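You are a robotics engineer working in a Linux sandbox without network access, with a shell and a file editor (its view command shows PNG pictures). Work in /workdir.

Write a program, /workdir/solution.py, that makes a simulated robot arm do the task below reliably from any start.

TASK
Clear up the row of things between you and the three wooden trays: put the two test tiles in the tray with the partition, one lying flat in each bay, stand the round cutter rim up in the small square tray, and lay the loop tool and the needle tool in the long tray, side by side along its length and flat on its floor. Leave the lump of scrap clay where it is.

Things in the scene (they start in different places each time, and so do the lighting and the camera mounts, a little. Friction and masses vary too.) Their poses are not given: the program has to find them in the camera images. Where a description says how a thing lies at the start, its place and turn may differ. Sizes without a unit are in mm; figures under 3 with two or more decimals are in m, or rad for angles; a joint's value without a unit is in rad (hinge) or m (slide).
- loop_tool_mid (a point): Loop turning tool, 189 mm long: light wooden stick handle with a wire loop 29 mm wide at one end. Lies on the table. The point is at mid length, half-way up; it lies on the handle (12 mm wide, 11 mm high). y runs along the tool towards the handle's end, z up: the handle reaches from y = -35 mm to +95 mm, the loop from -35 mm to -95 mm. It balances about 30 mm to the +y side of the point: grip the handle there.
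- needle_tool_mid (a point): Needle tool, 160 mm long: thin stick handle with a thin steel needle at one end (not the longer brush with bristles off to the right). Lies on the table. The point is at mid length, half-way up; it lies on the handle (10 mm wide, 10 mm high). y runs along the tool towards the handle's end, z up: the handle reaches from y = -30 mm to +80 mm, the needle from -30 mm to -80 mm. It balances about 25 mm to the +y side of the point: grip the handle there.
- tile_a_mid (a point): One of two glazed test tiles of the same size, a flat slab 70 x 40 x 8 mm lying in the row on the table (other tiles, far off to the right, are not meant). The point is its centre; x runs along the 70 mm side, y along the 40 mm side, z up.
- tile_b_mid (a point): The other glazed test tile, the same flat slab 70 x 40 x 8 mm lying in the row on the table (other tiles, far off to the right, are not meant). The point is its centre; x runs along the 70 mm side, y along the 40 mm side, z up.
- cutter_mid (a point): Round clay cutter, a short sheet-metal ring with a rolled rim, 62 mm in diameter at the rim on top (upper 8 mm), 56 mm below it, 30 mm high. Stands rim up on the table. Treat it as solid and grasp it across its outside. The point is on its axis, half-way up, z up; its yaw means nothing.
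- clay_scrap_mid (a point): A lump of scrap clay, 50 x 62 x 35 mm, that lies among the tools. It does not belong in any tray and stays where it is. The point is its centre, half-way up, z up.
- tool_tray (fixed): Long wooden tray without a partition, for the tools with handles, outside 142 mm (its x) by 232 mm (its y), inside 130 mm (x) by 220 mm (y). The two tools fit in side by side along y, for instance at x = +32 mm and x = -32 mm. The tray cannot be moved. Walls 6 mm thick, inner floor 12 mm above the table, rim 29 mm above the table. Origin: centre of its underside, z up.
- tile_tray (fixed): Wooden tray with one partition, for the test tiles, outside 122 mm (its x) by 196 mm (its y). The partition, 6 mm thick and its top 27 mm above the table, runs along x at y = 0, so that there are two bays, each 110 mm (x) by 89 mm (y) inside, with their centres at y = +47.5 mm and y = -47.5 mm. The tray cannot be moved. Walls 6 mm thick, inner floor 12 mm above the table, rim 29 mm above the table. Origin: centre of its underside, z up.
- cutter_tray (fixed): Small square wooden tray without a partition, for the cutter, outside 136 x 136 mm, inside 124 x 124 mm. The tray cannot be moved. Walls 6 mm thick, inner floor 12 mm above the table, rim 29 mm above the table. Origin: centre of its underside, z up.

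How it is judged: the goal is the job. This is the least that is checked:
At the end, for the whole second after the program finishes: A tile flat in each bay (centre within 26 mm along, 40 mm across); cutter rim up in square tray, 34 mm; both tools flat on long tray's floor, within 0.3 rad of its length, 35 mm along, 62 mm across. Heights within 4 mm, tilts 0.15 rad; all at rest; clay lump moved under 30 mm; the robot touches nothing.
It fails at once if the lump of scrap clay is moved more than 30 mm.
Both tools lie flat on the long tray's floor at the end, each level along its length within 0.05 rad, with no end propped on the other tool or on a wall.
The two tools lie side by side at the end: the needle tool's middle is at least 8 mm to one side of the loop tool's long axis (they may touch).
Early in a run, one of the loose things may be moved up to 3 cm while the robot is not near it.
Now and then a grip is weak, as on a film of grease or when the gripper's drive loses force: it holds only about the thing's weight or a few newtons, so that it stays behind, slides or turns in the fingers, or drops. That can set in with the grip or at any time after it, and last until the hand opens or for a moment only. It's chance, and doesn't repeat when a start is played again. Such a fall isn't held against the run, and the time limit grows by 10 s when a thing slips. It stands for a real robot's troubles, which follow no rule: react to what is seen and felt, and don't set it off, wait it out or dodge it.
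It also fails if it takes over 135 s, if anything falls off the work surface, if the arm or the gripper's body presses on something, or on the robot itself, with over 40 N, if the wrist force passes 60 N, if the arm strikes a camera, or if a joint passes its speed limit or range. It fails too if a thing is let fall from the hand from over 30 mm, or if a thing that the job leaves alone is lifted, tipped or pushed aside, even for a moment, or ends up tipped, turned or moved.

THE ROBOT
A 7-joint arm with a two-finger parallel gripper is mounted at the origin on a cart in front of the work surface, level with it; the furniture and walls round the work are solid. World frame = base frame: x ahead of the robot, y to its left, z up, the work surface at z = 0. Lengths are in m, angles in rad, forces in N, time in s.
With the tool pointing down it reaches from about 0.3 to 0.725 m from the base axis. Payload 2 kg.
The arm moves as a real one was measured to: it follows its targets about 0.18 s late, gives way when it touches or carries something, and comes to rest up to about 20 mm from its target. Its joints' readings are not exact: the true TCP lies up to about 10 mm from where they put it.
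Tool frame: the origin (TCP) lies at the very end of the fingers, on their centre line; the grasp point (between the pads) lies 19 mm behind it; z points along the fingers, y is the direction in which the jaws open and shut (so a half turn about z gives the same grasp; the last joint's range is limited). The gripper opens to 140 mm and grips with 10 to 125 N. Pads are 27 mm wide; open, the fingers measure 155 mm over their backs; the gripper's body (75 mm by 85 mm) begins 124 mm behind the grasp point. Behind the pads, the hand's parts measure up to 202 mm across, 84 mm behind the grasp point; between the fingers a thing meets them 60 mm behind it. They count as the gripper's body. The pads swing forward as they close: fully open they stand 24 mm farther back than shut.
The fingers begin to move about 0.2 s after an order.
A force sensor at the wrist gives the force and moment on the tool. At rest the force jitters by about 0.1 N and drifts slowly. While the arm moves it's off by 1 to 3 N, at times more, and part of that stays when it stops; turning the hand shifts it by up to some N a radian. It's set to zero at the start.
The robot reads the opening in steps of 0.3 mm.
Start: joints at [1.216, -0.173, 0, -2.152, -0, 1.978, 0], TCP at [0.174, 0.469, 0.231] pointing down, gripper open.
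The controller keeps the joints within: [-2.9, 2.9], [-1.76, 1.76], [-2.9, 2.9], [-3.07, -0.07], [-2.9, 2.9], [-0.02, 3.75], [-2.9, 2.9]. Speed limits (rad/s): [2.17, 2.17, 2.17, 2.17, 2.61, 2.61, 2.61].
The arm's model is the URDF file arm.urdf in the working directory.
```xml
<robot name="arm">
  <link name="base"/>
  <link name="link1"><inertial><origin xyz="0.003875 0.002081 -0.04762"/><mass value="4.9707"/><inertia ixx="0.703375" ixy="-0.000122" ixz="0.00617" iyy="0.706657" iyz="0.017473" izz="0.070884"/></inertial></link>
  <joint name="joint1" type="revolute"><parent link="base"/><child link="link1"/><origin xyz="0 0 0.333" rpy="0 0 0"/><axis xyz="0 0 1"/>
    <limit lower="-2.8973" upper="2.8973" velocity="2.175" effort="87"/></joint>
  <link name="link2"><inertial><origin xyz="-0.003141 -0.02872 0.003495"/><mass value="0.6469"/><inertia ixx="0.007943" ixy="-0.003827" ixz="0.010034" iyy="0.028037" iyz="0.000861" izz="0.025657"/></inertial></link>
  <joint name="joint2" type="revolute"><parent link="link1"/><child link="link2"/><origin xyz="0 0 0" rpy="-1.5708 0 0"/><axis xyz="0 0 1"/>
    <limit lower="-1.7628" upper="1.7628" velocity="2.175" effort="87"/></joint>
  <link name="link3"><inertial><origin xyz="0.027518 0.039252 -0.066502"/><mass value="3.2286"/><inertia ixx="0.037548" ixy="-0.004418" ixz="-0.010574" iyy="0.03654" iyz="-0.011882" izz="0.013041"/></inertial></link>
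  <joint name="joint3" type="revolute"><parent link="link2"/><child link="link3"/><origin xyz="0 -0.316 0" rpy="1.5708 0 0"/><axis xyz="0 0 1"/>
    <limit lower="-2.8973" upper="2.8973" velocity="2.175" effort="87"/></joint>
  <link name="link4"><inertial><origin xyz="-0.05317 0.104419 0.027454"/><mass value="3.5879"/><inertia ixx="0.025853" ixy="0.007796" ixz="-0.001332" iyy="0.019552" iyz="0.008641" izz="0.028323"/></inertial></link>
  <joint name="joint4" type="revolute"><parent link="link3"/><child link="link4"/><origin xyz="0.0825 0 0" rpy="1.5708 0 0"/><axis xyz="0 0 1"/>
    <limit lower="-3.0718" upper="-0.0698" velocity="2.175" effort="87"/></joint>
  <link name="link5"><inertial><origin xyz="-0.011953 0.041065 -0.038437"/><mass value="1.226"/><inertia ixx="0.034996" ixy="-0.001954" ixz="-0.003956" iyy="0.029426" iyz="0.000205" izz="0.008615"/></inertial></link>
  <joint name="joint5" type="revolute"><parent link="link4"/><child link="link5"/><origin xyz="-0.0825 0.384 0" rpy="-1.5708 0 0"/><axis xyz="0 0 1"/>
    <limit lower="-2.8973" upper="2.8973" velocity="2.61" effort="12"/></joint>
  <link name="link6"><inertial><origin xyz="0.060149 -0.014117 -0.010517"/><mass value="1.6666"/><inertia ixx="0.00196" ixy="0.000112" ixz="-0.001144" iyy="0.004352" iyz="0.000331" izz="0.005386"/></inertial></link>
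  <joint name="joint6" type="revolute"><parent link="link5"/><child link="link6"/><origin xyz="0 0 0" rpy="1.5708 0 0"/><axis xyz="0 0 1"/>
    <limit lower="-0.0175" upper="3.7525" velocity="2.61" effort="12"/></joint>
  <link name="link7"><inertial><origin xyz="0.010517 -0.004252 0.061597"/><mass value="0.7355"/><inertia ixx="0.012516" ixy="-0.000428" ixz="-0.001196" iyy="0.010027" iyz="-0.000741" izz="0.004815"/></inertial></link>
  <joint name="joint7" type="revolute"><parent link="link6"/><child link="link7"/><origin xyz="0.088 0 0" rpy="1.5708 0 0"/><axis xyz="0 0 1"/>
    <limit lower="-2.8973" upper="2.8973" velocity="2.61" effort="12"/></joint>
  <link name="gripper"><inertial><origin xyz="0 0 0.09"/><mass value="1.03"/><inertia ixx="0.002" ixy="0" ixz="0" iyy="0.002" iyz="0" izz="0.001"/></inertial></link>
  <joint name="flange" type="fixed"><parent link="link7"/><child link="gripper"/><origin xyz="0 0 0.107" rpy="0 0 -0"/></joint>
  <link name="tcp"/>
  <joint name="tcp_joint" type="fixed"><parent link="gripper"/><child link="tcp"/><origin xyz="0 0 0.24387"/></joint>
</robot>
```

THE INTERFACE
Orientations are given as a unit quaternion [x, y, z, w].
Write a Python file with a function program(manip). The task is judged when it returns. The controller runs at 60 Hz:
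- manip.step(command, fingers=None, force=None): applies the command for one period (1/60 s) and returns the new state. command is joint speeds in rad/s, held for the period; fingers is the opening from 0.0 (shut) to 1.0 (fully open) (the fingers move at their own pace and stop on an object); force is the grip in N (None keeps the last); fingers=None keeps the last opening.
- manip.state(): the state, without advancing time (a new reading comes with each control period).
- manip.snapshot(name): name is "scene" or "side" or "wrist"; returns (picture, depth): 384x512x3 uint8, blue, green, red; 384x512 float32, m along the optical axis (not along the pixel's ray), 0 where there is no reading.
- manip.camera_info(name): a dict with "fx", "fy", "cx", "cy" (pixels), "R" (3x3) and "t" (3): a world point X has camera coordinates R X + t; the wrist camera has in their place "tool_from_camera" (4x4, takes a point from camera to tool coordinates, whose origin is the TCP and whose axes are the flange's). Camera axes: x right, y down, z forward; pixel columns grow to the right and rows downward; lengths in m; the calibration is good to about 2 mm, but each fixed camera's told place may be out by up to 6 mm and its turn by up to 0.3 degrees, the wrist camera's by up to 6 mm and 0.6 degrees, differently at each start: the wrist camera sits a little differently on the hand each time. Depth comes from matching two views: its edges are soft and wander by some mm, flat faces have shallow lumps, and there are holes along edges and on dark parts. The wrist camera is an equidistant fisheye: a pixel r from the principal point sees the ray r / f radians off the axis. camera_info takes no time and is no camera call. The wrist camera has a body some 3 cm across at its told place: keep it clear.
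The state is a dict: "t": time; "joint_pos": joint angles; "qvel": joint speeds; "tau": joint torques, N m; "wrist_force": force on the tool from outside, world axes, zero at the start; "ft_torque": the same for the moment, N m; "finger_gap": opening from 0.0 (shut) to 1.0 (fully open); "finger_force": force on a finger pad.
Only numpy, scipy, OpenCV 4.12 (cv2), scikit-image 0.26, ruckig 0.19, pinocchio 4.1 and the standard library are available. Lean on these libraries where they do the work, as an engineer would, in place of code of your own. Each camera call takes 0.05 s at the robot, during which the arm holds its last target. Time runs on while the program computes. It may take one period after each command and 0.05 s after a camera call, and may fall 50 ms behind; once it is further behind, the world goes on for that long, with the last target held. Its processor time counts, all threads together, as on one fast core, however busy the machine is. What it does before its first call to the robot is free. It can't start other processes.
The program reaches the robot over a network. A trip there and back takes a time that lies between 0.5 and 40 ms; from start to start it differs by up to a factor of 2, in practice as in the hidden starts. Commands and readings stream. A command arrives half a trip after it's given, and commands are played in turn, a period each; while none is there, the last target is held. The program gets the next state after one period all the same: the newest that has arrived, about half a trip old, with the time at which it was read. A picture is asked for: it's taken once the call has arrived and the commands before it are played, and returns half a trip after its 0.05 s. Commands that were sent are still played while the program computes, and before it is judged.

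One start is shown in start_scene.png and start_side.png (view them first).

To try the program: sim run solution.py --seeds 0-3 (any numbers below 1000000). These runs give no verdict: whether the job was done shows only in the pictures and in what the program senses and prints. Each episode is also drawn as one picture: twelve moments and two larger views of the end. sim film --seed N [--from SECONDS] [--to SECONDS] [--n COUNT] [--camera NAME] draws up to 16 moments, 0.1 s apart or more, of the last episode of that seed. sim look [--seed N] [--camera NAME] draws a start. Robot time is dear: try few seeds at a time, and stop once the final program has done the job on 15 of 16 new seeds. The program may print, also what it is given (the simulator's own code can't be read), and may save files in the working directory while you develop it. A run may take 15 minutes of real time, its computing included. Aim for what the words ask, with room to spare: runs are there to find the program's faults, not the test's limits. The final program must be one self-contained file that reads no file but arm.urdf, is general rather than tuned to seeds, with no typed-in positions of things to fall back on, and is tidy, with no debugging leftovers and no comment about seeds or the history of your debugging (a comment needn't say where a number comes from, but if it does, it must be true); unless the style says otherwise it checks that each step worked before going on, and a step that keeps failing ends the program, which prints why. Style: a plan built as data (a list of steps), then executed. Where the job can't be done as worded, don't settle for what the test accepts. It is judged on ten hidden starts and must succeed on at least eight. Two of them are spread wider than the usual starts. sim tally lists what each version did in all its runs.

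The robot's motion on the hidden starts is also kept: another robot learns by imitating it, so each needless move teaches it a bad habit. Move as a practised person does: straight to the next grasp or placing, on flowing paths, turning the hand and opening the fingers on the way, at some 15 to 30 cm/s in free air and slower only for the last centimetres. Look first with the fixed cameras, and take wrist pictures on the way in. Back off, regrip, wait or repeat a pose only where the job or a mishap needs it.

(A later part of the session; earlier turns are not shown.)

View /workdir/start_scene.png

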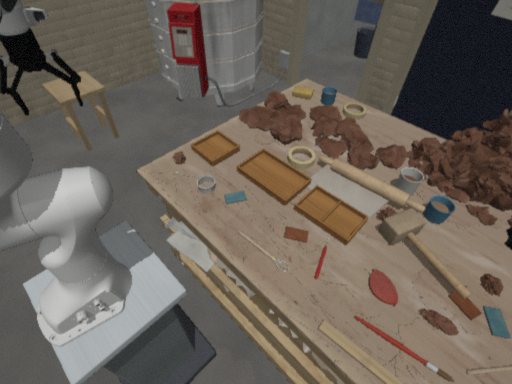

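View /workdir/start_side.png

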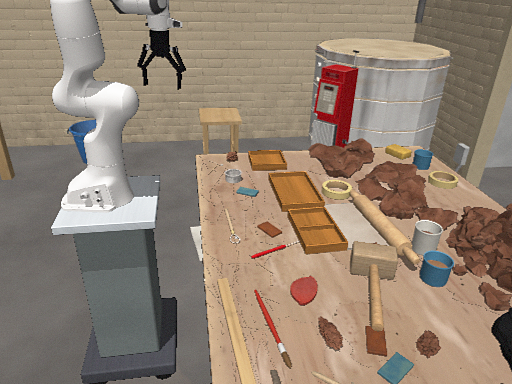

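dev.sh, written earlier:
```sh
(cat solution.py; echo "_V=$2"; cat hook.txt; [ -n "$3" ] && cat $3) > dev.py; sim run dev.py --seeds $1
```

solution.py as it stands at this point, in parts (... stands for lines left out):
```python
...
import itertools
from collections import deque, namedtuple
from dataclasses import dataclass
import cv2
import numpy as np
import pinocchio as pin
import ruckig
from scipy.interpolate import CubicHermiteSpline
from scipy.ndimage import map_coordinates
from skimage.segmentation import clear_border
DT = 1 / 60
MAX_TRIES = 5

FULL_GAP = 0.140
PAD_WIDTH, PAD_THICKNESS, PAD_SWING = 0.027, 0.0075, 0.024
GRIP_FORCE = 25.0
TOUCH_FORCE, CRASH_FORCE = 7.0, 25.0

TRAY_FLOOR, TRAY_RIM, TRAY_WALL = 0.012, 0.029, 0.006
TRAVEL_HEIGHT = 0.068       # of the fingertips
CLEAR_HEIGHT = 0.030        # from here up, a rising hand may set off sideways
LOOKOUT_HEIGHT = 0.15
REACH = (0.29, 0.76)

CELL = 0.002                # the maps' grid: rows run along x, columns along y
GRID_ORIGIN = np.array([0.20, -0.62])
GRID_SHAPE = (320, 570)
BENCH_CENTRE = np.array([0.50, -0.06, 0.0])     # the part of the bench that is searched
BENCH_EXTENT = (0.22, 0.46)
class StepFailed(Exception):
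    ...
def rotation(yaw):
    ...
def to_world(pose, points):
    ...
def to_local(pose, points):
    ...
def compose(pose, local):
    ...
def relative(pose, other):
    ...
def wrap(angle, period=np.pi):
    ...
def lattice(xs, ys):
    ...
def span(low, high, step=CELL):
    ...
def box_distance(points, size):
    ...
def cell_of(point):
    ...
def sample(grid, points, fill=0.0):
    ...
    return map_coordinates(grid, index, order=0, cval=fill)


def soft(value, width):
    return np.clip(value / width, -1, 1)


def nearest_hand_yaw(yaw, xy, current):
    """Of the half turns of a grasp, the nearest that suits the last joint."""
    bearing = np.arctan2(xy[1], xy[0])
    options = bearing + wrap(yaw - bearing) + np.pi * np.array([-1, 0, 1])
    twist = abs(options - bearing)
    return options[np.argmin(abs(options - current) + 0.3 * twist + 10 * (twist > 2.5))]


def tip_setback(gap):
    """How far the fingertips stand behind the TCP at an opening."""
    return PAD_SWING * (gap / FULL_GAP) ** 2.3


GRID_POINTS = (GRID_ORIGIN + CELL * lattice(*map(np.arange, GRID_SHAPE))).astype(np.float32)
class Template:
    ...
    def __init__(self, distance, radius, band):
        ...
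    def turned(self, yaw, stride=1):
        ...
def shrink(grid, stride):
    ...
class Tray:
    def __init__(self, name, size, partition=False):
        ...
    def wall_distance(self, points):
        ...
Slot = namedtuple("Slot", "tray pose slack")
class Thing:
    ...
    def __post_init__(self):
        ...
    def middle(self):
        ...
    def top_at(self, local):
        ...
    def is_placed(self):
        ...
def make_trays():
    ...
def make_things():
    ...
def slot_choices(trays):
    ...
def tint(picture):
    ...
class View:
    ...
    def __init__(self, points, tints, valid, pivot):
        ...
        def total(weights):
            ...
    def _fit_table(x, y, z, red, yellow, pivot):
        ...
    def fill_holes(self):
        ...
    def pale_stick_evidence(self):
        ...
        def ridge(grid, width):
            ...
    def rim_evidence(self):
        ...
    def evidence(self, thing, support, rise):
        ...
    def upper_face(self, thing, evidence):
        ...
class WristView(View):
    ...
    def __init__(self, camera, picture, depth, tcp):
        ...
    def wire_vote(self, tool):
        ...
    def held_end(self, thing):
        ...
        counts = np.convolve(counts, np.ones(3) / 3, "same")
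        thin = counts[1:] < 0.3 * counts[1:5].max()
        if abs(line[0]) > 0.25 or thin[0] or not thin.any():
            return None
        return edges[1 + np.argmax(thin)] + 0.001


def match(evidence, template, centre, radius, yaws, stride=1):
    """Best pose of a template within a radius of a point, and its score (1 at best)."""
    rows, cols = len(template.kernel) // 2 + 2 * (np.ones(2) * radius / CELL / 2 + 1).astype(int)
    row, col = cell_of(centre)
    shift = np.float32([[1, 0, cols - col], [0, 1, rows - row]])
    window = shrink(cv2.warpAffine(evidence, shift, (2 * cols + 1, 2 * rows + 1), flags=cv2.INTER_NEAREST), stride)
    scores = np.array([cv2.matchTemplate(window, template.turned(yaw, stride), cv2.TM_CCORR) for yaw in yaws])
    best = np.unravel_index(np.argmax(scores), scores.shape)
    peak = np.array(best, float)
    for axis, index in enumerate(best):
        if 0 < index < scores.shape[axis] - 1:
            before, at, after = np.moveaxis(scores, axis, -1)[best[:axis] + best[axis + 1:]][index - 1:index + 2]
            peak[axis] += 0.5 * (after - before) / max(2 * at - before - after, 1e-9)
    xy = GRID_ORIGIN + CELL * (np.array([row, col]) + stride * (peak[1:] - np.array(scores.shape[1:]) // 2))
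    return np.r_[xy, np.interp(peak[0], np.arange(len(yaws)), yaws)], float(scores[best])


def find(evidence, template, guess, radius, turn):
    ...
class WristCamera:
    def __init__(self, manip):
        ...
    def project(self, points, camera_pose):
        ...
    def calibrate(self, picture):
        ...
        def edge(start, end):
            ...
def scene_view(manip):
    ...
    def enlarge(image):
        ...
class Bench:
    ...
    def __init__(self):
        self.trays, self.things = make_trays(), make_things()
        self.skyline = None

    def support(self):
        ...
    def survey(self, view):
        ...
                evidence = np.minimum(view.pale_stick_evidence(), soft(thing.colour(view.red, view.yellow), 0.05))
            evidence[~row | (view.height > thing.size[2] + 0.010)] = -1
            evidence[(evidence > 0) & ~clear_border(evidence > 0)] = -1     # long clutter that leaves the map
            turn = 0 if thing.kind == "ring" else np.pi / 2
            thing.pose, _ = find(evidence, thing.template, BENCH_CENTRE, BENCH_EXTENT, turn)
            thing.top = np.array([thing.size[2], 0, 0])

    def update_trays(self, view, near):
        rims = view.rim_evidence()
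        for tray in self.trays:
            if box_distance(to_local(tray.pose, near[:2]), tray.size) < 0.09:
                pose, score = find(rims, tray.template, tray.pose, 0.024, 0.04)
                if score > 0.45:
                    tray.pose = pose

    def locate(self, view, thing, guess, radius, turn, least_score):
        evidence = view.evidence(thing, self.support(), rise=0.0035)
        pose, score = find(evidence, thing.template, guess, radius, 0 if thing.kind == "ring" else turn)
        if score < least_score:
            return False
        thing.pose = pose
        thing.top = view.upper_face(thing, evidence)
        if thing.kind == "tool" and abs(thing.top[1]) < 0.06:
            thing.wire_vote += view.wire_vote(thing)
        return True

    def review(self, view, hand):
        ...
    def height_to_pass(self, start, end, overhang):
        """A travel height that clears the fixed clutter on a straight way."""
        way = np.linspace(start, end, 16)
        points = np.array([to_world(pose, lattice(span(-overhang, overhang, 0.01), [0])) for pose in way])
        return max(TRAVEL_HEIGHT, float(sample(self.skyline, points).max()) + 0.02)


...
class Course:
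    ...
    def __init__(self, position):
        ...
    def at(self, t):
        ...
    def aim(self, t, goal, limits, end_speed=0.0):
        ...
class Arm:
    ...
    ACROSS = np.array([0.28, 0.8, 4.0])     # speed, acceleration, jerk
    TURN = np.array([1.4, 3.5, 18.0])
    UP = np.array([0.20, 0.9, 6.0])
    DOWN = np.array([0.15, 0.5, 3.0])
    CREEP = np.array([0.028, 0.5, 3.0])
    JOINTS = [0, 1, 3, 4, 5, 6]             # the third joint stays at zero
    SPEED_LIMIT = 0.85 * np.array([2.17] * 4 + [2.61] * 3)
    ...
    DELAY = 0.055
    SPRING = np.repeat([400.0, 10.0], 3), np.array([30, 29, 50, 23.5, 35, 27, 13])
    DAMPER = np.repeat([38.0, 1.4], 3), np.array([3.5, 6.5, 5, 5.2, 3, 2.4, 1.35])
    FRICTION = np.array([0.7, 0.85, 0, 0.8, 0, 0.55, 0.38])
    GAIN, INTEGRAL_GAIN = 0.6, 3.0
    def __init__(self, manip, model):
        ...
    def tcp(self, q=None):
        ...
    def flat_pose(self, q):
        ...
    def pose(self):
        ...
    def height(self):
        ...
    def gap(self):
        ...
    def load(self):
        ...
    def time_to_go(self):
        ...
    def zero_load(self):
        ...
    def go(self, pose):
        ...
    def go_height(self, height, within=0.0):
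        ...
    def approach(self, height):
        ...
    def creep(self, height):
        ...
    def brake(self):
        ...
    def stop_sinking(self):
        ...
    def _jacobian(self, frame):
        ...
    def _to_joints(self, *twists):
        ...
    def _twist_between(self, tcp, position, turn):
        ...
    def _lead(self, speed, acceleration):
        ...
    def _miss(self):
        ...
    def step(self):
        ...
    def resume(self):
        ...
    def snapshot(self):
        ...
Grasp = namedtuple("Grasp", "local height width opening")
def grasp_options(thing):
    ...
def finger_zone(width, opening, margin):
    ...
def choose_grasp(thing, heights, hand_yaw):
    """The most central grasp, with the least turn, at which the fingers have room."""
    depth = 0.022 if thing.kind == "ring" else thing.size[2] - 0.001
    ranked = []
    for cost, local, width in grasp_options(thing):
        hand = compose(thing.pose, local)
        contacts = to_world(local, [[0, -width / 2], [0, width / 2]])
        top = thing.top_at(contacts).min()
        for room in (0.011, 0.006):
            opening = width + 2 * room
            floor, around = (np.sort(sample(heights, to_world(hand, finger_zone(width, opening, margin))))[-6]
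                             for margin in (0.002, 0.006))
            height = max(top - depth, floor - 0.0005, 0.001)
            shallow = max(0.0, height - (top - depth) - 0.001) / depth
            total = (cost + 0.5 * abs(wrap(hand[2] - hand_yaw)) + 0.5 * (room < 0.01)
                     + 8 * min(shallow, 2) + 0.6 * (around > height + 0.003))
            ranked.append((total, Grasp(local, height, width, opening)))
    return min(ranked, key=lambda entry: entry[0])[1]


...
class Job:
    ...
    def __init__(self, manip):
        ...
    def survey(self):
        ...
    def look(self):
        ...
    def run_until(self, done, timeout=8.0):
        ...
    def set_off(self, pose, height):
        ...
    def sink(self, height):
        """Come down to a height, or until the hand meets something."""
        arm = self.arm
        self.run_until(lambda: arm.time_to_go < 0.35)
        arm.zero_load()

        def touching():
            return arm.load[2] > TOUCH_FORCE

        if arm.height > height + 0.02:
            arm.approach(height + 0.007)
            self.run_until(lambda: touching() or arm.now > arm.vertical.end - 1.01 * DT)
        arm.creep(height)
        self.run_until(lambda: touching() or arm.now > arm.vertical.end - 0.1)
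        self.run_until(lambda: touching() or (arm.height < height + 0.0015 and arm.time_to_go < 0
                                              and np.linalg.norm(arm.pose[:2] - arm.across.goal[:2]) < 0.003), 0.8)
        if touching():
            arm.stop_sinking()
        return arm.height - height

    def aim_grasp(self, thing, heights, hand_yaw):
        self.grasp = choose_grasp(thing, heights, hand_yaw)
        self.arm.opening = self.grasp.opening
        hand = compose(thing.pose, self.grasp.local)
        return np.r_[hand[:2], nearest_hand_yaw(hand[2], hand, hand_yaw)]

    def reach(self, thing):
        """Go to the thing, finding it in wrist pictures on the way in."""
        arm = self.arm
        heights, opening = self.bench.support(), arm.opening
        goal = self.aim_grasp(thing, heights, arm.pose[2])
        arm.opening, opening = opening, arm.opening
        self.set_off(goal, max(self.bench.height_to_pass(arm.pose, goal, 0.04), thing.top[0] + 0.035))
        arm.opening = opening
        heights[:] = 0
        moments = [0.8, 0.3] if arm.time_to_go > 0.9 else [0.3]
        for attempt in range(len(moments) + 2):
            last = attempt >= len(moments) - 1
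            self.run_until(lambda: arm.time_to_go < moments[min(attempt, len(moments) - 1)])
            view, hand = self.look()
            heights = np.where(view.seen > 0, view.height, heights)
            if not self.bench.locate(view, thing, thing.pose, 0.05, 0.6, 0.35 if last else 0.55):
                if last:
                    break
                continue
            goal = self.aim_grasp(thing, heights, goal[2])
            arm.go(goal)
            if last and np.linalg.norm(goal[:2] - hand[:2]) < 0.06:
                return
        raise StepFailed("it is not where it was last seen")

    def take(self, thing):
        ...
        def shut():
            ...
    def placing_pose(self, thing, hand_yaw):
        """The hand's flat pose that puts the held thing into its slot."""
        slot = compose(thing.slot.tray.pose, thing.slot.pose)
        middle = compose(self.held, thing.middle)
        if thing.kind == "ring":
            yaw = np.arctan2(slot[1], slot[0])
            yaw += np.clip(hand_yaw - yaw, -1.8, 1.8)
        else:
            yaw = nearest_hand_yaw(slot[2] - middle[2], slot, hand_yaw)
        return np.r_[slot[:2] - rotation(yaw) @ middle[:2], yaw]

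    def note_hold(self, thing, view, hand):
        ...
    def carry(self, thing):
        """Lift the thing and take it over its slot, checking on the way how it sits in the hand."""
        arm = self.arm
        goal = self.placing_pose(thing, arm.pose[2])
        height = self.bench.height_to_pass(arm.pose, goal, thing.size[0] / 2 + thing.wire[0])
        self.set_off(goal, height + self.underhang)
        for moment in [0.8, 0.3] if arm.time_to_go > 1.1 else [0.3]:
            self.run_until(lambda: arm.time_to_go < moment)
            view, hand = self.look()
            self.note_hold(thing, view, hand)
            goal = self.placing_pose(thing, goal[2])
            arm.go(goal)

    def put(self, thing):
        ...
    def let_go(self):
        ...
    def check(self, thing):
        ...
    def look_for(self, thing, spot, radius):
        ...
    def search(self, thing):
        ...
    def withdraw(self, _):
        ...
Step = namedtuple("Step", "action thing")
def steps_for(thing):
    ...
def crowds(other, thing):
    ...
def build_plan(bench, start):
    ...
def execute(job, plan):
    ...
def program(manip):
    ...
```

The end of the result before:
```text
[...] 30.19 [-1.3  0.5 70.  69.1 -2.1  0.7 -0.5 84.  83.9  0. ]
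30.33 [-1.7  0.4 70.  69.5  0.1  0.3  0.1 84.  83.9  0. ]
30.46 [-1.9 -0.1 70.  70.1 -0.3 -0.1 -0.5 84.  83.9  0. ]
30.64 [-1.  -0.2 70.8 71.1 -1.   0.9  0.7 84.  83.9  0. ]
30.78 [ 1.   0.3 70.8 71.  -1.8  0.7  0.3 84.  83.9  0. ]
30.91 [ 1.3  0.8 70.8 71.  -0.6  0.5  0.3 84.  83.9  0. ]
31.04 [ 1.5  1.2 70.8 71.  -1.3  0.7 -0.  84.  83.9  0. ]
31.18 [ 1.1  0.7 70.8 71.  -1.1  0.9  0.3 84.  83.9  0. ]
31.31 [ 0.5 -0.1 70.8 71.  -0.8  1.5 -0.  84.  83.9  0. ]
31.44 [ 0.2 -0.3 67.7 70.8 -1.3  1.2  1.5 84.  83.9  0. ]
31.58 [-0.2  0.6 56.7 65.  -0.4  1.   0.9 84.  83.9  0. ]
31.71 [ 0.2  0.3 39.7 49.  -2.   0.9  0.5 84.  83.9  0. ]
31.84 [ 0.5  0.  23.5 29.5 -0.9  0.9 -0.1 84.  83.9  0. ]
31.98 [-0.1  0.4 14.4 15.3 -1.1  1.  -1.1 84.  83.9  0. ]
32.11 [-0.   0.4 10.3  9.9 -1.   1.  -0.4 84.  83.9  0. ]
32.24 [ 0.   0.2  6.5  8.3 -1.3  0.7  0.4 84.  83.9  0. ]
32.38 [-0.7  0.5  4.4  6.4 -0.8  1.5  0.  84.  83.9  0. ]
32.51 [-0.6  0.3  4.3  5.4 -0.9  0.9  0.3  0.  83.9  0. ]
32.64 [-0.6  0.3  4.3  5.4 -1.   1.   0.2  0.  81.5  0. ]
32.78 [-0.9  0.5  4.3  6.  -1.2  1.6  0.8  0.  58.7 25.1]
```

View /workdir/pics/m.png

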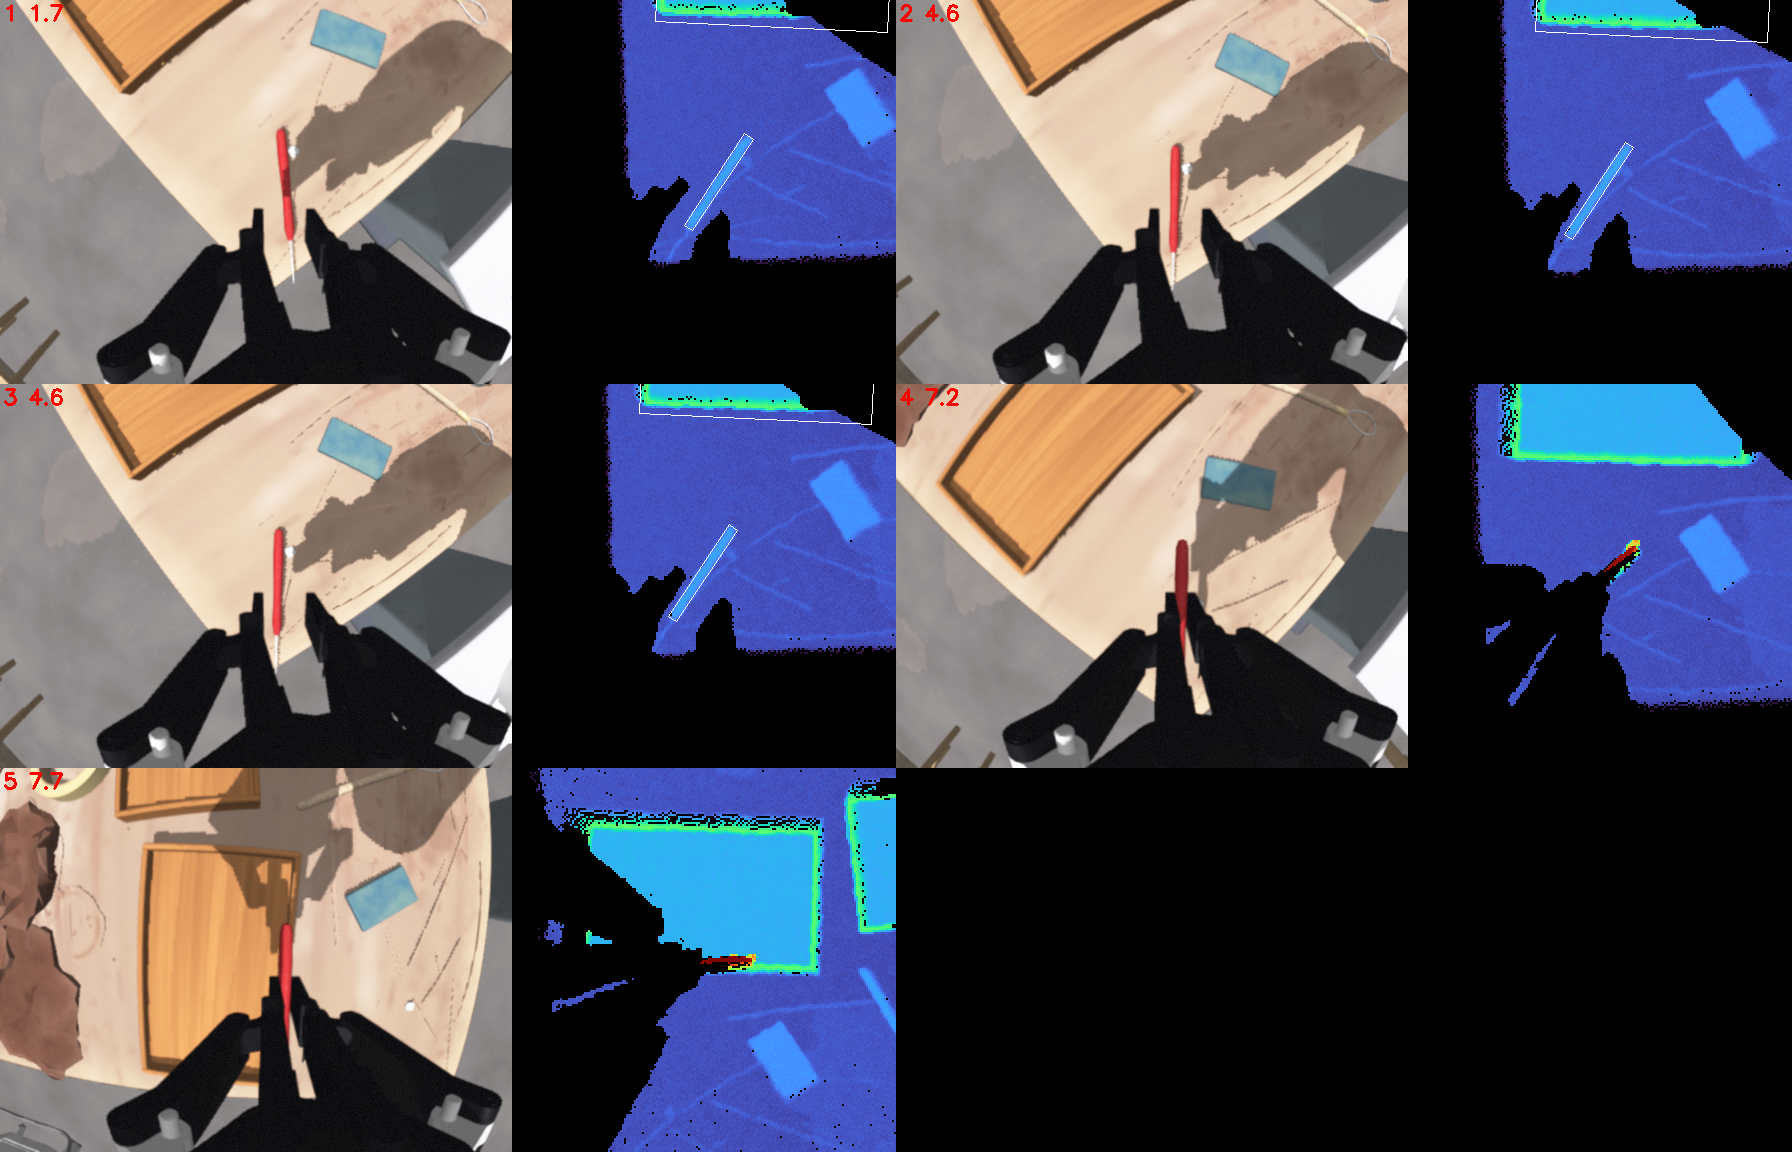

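```bash
cd /workdir; cat > ya.py <<'E'
import sys,pickle,numpy as np
L=pickle.load(open(f'data/r{sys.argv[1]}.pkl','rb'));np.set_printoptions(precision=3,suppress=True,linewidth=170)
for s,now,ac,ve,tz,op,tg in L['log'][::int(sys.argv[4])]:
    if float(sys.argv[2])<now<float(sys.argv[3]):print('%.2f'%now,ac[0],ac[1],ve[0].round(3),s['joint_pos'][6].round(2))
E
python ya.py 1955 28 31.6 8; python ya.py 1955 32.8 37 16
```

```text
28.08 [ 0.602 -0.32   1.608] [ 0. -0.  0.] [0.058] -2.09
28.28 [ 0.599 -0.319  1.607] [-0.061  0.008 -0.016] [0.081] -2.09
28.44 [ 0.578 -0.317  1.6  ] [-0.183  0.02  -0.091] [0.078] -2.11
28.59 [ 0.547 -0.315  1.561] [-0.217 -0.001 -0.494] [0.074] -2.11
28.73 [ 0.52  -0.316  1.464] [-0.172 -0.001 -0.961] [0.074] -2.07
28.86 [ 0.504 -0.316  1.308] [-0.074 -0.001 -1.328] [0.074] -1.96
28.99 [ 0.498 -0.316  1.124] [-0.027 -0.001 -1.4  ] [0.074] -1.78
29.13 [ 0.494 -0.316  0.937] [-0.026 -0.001 -1.4  ] [0.074] -1.59
29.26 [ 0.491 -0.316  0.75 ] [-0.026 -0.001 -1.4  ] [0.074] -1.41
29.39 [ 0.488 -0.316  0.564] [-0.026 -0.001 -1.4  ] [0.074] -1.22
29.53 [ 0.484 -0.316  0.377] [-0.026 -0.001 -1.4  ] [0.074] -1.04
29.66 [ 0.481 -0.316  0.19 ] [-0.026 -0.001 -1.4  ] [0.074] -0.85
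29.79 [ 0.477 -0.316  0.004] [-0.026 -0.001 -1.4  ] [0.074] -0.67
29.93 [ 0.474 -0.316 -0.183] [-0.026 -0.001 -1.4  ] [0.074] -0.48
30.06 [ 0.47  -0.317 -0.37 ] [-0.026 -0.001 -1.4  ] [0.074] -0.3
30.19 [ 0.467 -0.317 -0.556] [-0.026 -0.001 -1.4  ] [0.074] -0.12
30.33 [ 0.463 -0.317 -0.742] [-0.026 -0.001 -1.342] [0.074] 0.06
30.46 [ 0.46  -0.317 -0.901] [-0.026 -0.001 -0.994] [0.074] 0.24
30.64 [ 0.456 -0.317 -1.027] [-0.008  0.004 -0.442] [0.074] 0.4
30.78 [ 0.456 -0.316 -1.078] [ 0.002  0.004 -0.375] [0.074] 0.45
30.91 [ 0.456 -0.316 -1.141] [ 0.002  0.004 -0.629] [0.074] 0.5
31.04 [ 0.456 -0.315 -1.251] [ 0.002  0.004 -0.963] [0.074] 0.59
31.18 [ 0.457 -0.315 -1.384] [ 0.002  0.004 -0.983] [0.074] 0.72
31.31 [ 0.457 -0.314 -1.499] [ 0.002  0.004 -0.683] [0.074] 0.86
31.44 [ 0.457 -0.313 -1.559] [ 0.002  0.004 -0.228] [0.071] 0.95
31.58 [ 0.458 -0.313 -1.571] [ 0.001  0.001 -0.006] [0.06] 0.98
32.91 [ 0.458 -0.313 -1.571] [ 0. -0. -0.] [0.008] 0.97
33.18 [ 0.458 -0.313 -1.571] [ 0. -0. -0.] [0.04] 0.97
33.44 [ 0.459 -0.308 -1.571] [0.024 0.076 0.004] [0.079] 0.97
33.71 [ 0.474 -0.261 -1.568] [0.079 0.254 0.015] [0.081] 1.02
33.98 [ 0.496 -0.19  -1.564] [0.083 0.267 0.015] [0.081] 1.16
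34.24 [ 0.518 -0.119 -1.56 ] [0.083 0.267 0.015] [0.081] 1.29
34.51 [ 0.54  -0.048 -1.556] [0.083 0.267 0.015] [0.081] 1.43
34.79 [ 0.564  0.028 -1.551] [0.082 0.267 0.014] [0.081] 1.58
35.09 [ 0.584  0.108 -1.547] [0.067 0.255 0.014] [0.081] 1.69
35.41 [ 0.603  0.158 -1.543] [0.037 0.048 0.008] [0.081] 1.79
35.68 [ 0.61   0.158 -1.541] [ 0.005 -0.007  0.008] [0.07] 1.79
35.94 [ 0.611  0.158 -1.541] [ 0.  0. -0.] [0.04] 1.79
36.21 [ 0.611  0.158 -1.541] [ 0.  0. -0.] [0.027] 1.79
36.48 [ 0.611  0.158 -1.541] [ 0.  0. -0.] [0.021] 1.79
36.74 [ 0.611  0.158 -1.541] [ 0.  0. -0.] [0.021] 1.79
```

```bash
cd /workdir; python - <<'E'
exec(open('ed.py').read())
between("def nearest_hand_yaw","def tip_setback",'''def best_half_turn(yaw, xy, current):
    """Of the half turns of a grasp, the nearest that suits the last joint: (cost, hand yaw)."""
    bearing = np.arctan2(xy[1], xy[0])
    options = bearing + wrap(yaw - bearing) + np.pi * np.array([-1, 0, 1])
    turn, twist = abs(options - current), abs(options - bearing)
    limit = np.where(turn < 0.4, 2.62, 2.3)
    return min(zip(turn + 0.3 * twist + 10 * (twist > limit), options))


''')
rep("total = (cost + 0.5 * abs(wrap(hand[2] - hand_yaw))","total = (cost + 0.4 * best_half_turn(hand[2], hand, hand_yaw)[0]")
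rep("nearest_hand_yaw(hand[2], hand, hand_yaw)]","best_half_turn(hand[2], hand, hand_yaw)[1]]")
rep("yaw = nearest_hand_yaw(slot[2] - middle[2], slot, hand_yaw)","_, yaw = best_half_turn(slot[2] - middle[2], slot, hand_yaw)")
rep("floor - 0.0005","floor - 0.0015")
rep("        arm.creep(height)\n","        arm.creep(height - 0.0007)      # friction stops the arm a little short\n")
rep("arm.approach(height + 0.007)","arm.approach(height + 0.006)")
rep("TRAVEL_HEIGHT = 0.068       # of the fingertips\n","TRAVEL_HEIGHT = 0.068       # of the empty fingertips\nCARRY_HEIGHT = 0.050        # of a held thing's underside\n")
rep("return max(TRAVEL_HEIGHT, float(sample(self.skyline, points).max()) + 0.02)","return float(sample(self.skyline, points).max()) + 0.02")
rep("max(self.bench.height_to_pass(arm.pose, goal, 0.04), thing.top[0] + 0.035)","max(TRAVEL_HEIGHT, self.bench.height_to_pass(arm.pose, goal, 0.04), thing.top[0] + 0.035)")
rep("self.set_off(goal, height + self.underhang)","self.set_off(goal, max(CARRY_HEIGHT, height, arm.height + 0.025) + self.underhang)")
between("    def update_trays","    def locate",'''    def update_trays(self, view, near):
        """Fit the trays near the hand to all that the wrist camera has seen of their rims."""
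        self.rims = np.where(view.seen > 0, view.rim_evidence(), self.rims)
        for tray in self.trays:
            if box_distance(to_local(tray.pose, near[:2]), tray.size) < 0.09:
                pose, score = match(self.rims, tray.template, tray.pose, 0.028, tray.pose[2] + span(-0.03, 0.03, 0.03),
                                    pull=40.0)
                if score > 0.22:
                    tray.pose = pose

''')
rep("        self.skyline = None\n","        self.skyline = None     # heights of everything, from the scene camera\n        self.rims = np.zeros(GRID_SHAPE, np.float32)\n")
rep("yaws, stride=1):\n","yaws, stride=1, pull=0.0):\n")
rep('''and its score (1 at best)."""''','''and its score (1 at best).

    `pull` (score per m squared) favours the centre where the evidence leaves a direction open.
    """''')
rep("    best = np.unravel_index","    offsets = lattice(*(stride * CELL * (np.arange(n) - n // 2) for n in scores.shape[1:]))\n    scores -= pull * (offsets ** 2).sum(-1)\n    best = np.unravel_index")
save()
E
cat > drop.txt <<'E'
MAX_TRIES=7
_rng=np.random.default_rng(os.getpid());_n={};_c=Job.carry
def carry(self,thing):
    _n[thing]=_n.get(thing,0)+1
    a=self.arm;st=a.step;d=np.linalg.norm(self.placing_pose(thing,a.pose[2])[:2]-a.pose[:2])
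    at=_rng.uniform(.05,.2)
    def step():
        if _n[thing]<=_ND(thing) and self.held is not None and a.height>.035 and 0<np.linalg.norm(a.across.goal[:2]-a.pose[:2])<at and a.time_to_go>0:
            o=a.opening;a.opening=self.grasp.width+.008;_k[0]+=1
            if _k[0]>5:_n[thing]+=0;a.opening=0
            if _k[0]==1:print('   DROP',thing.name,round(a.now,1),round(at,2))
        elif _k[0]:a.opening=0 if self.held is not None else a.opening
        st()
    _k=[0];a.step=step
    try:
        _c(self,thing)
        if _k[0]:a.opening=0;self.run_until(lambda:False,.6)
    finally:del a.step
Job.carry=carry
_ND=lambda t:1
E
bash dev.sh 4-7 0 drop.txt
```

```text
seed 4: ran (56.7 s, 0.28 s of it while the program computed)
  peaks (forces smoothed over 0.04 s; joint_speed as a share of its limit): {'wrist_N': 23.09, 'joint_speed': 0.74}
  printed:
    [0.62, 0.54, 0.54, 0.88, 0.88, 0.69, 0.82, 0.47]
    3.9 took cutter loc[0.    0.    0.785] h8.0 at5.2 gap58.7 op84 F25 pressFalse uh8.9
       DROP cutter 5.0 0.1
    5.4 s, carry cutter: it slipped out of the fingers
    9.3 took needle tool loc[0. 0. 0.] h1.0 at1.8 gap8.5 op32 F26 pressFalse uh1.9
       DROP needle tool 10.4 0.13
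    10.7 s, carry needle tool: it slipped out of the fingers
    12.7 s, take needle tool: the fingers landed on something
    14.8 took needle tool loc[0.009 0.    0.   ] h13.0 at12.9 gap8.9 op22 F26 pressFalse uh1.0
    17.1 ok err [1. 0.] top [22.  0.  0.] vote 3.4
    19.6 took blue tile loc[0. 0. 0.] h1.4 at0.1 gap38.5 op62 F25 pressFalse uh1.5
       DROP blue tile 21.1 0.16
    21.5 s, carry blue tile: it slipped out of the fingers
    26.1 took blue tile loc[0.    0.    1.571] h1.0 at-2.7 gap68.5 op92 F27 pressFalse uh2.2
       hold #20 13.1
       hold #21 13.1
    29.5 ok err [ 2. -1.] top [20.  0.  0.] vote 0.0
    32.2 took brown tile loc[0. 0. 0.] h1.0 at-0.3 gap38.5 op62 F25 pressFalse uh1.0
       DROP brown tile 33.4 0.19
       hold #25 None
    33.8 s, carry brown tile: it slipped out of the fingers
    38.6 took brown tile loc[0.    0.    1.571] h1.0 at-2.7 gap68.5 op92 F27 pressFalse uh2.1
       hold #29 12.4
       hold #30 12.4
    42.1 ok err [ 2. -1.] top [20.  0.  0.] vote 0.0
    45.3 took loop tool loc[-0.008  0.     0.   ] h1.0 at1.7 gap9.2 op33 F26 pressFalse uh1.8
       DROP loop tool 47.3 0.09
    47.7 s, carry loop tool: it slipped out of the fingers
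    49.8 s, take loop tool: the fingers landed on something
    52.4 took loop tool loc[0.022 0.    0.   ] h13.0 at13.8 gap9.2 op23 F26 pressFalse uh1.9
    54.7 ok err [ 1. -1.] top [23.  0.  0.] vote 1.7
    Done: everything was seen lying in its tray.
    trip 0.0 file 2148
seed 5: ran (50.07 s, 0.32 s of it while the program computed)
  peaks (forces smoothed over 0.04 s; joint_speed as a share of its limit): {'wrist_N': 8.14, 'joint_speed': 0.76}
  printed:
    [0.6, 0.59, 0.46, 0.88, 0.81, 0.56, 0.85, 0.47]
    3.4 took brown tile loc[0. 0. 0.] h1.0 at1.0 gap38.5 op62 F25 pressFalse uh2.3
       DROP brown tile 5.7 0.15
    6.2 s, carry brown tile: it slipped out of the fingers
    9.1 took brown tile loc[0. 0. 0.] h31.0 at30.3 gap38.5 op62 F25 pressFalse uh1.6
    11.3 ok err [3. 2.] top [20.  0.  0.] vote 0.0
    13.8 took needle tool loc[0. 0. 0.] h1.0 at0.7 gap8.9 op32 F27 pressFalse uh1.0
       DROP needle tool 15.3 0.1
       hold #10 8.2
    15.6 s, carry needle tool: it slipped out of the fingers
    19.4 took needle tool loc[0. 0. 0.] h13.0 at13.4 gap8.5 op32 F26 pressFalse uh1.4
    21.7 ok err [1. 6.] top [22.  0.  0.] vote -4.8
    24.7 took cutter loc[0.    0.    1.309] h8.0 at5.1 gap58.0 op84 F25 pressFalse uh8.8
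       DROP cutter 26.0 0.07
    26.4 s, carry cutter: it slipped out of the fingers
    29.9 took loop tool loc[0.008 0.    0.   ] h1.1 at1.3 gap9.5 op33 F25 pressFalse uh1.3
       DROP loop tool 31.2 0.2
       vote #24 0.35 (had -0.49)
    31.5 s, carry loop tool: it slipped out of the fingers
       vote #25 0.51 (had -0.14)
    34.6 took loop tool loc[-0.008  0.     0.   ] h1.2 at1.1 gap9.2 op33 F26 pressFalse uh1.2
    37.1 ok err [-1. 11.] top [23.  0.  0.] vote 2.0
    39.6 took blue tile loc[0. 0. 0.] h1.0 at0.2 gap38.5 op62 F25 pressFalse uh1.5
       DROP blue tile 41.2 0.15
    41.6 s, carry blue tile: it slipped out of the fingers
    44.7 took blue tile loc[0. 0. 0.] h29.7 at29.5 gap38.2 op62 F26 pressFalse uh1.7
    48.1 ok err [-1.  1.] top [20.  0.  0.] vote 0.0
    Done: everything was seen lying in its tray.
    trip 0.0 file 2151
seed 6: ran (50.93 s, 0.33 s of it while the program computed)
  peaks (forces smoothed over 0.04 s; joint_speed as a share of its limit): {'wrist_N': 8.14, 'joint_speed': 0.6}
  printed:
    [0.53, 0.6, 0.69, 0.88, 0.86, 0.41, 0.83, 0.61]
    3.5 took loop tool loc[0.008 0.    0.   ] h1.0 at1.8 gap9.2 op33 F26 pressFalse uh1.9
       DROP loop tool 5.1 0.15
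    5.5 s, carry loop tool: it slipped out of the fingers
    7.0 s, reach loop tool: it is not where it was last seen
    10.1 took loop tool loc[0.008 0.    0.   ] h13.0 at13.6 gap9.2 op33 F26 pressFalse uh1.7
       vote #10 0.07 (had -1.85)
    12.7 ok err [0. 3.] top [23.  0.  0.] vote -1.8
    15.5 took cutter loc[0.    0.    1.571] h8.0 at4.3 gap58.7 op84 F25 pressFalse uh8.0
       DROP cutter 16.6 0.15
    17.1 s, carry cutter: it slipped out of the fingers
       vote #15 0.01 (had -1.78)
    21.1 took cutter loc[0.    0.    1.571] h27.0 at24.2 gap59.0 op84 F25 pressFalse uh5.9
    23.7 ok err [-1.  3.] top [42.  0.  0.] vote 0.0
    26.6 took blue tile loc[0. 0. 0.] h1.0 at0.7 gap38.5 op62 F25 pressFalse uh2.1
       DROP blue tile 28.1 0.15
    28.5 s, carry blue tile: it slipped out of the fingers
    31.5 took blue tile loc[0. 0. 0.] h31.4 at30.3 gap38.5 op62 F25 pressFalse uh1.2
    34.4 ok err [-1. -0.] top [20.  0.  0.] vote 0.0
    37.3 took needle tool loc[0. 0. 0.] h1.5 at2.2 gap8.5 op32 F27 pressFalse uh2.3
       DROP needle tool 38.4 0.07
    38.8 s, carry needle tool: it slipped out of the fingers
       vote #29 0.07 (had -1.77)
    42.5 took brown tile loc[0. 0. 0.] h1.0 at0.4 gap38.5 op62 F26 pressFalse uh1.8
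    42.9 s, carry brown tile: it slipped out of the fingers
    45.3 took brown tile loc[0. 0. 0.] h1.0 at0.1 gap38.5 op62 F26 pressFalse uh1.5
    48.9 ok err [ 1. -0.] top [20.  0.  0.] vote 0.0
    Done: everything was seen lying in its tray.
    trip 0.001 file 2153
seed 7: ran (44.77 s, 0.33 s of it while the program computed)
  peaks (forces smoothed over 0.04 s; joint_speed as a share of its limit): {'wrist_N': 25.75, 'joint_speed': 0.68}
  printed:
    [0.64, 0.59, 0.59, 0.85, 0.88, 0.74, 0.83, 0.51]
    3.6 took blue tile loc[0. 0. 0.] h1.0 at2.3 gap38.5 op62 F27 pressFalse uh3.7
       DROP blue tile 5.4 0.2
    5.8 s, carry blue tile: it slipped out of the fingers
    9.5 took blue tile loc[0.    0.    1.571] h1.0 at-1.2 gap68.5 op92 F27 pressFalse uh3.7
       hold #6 11.6
    12.3 ok err [0. 2.] top [20.  0.  0.] vote 0.0
    15.8 took brown tile loc[0. 0. 0.] h1.1 at1.5 gap38.5 op62 F26 pressFalse uh2.9
       hold #10 None
       DROP brown tile 16.8 0.15
    17.2 s, carry brown tile: it slipped out of the fingers
    20.7 took brown tile loc[0. 0. 0.] h1.0 at1.5 gap38.5 op62 F25 pressFalse uh2.9
       hold #14 None
       hold #15 None
    23.9 ok err [3. 1.] top [20.  0.  0.] vote 0.0
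    26.9 took loop tool loc[-0.008  0.     0.   ] h1.0 at2.3 gap9.2 op33 F26 pressFalse uh2.4
       vote #19 -0.07 (had 1.00)
       DROP loop tool 29.5 0.12
    29.8 s, carry loop tool: it slipped out of the fingers
    31.3 s, reach loop tool: it is not where it was last seen
       vote #24 -0.17 (had 0.80)
       vote #25 -0.25 (had 0.63)
       vote #26 -0.48 (had 0.38)
    35.7 s, take loop tool: the fingers closed to 0 mm
    37.7 s, take loop tool: the hand ran into something
    39.5 s, take loop tool: the fingers landed on something
    41.7 s, take loop tool: the fingers closed to 0 mm
    43.3 s, take loop tool: the fingers landed on something
    Stopped: the loop tool failed 7 times, last because the fingers landed on something
    trip 0.002 file 2152
seed 4 drawn, picture: /workdir/pics/film_37_4.png
seed 5 drawn, picture: /workdir/pics/film_37_5.png
seed 6 drawn, picture: /workdir/pics/film_37_6.png
seed 7 drawn, picture: /workdir/pics/film_37_7.png
4 run
```

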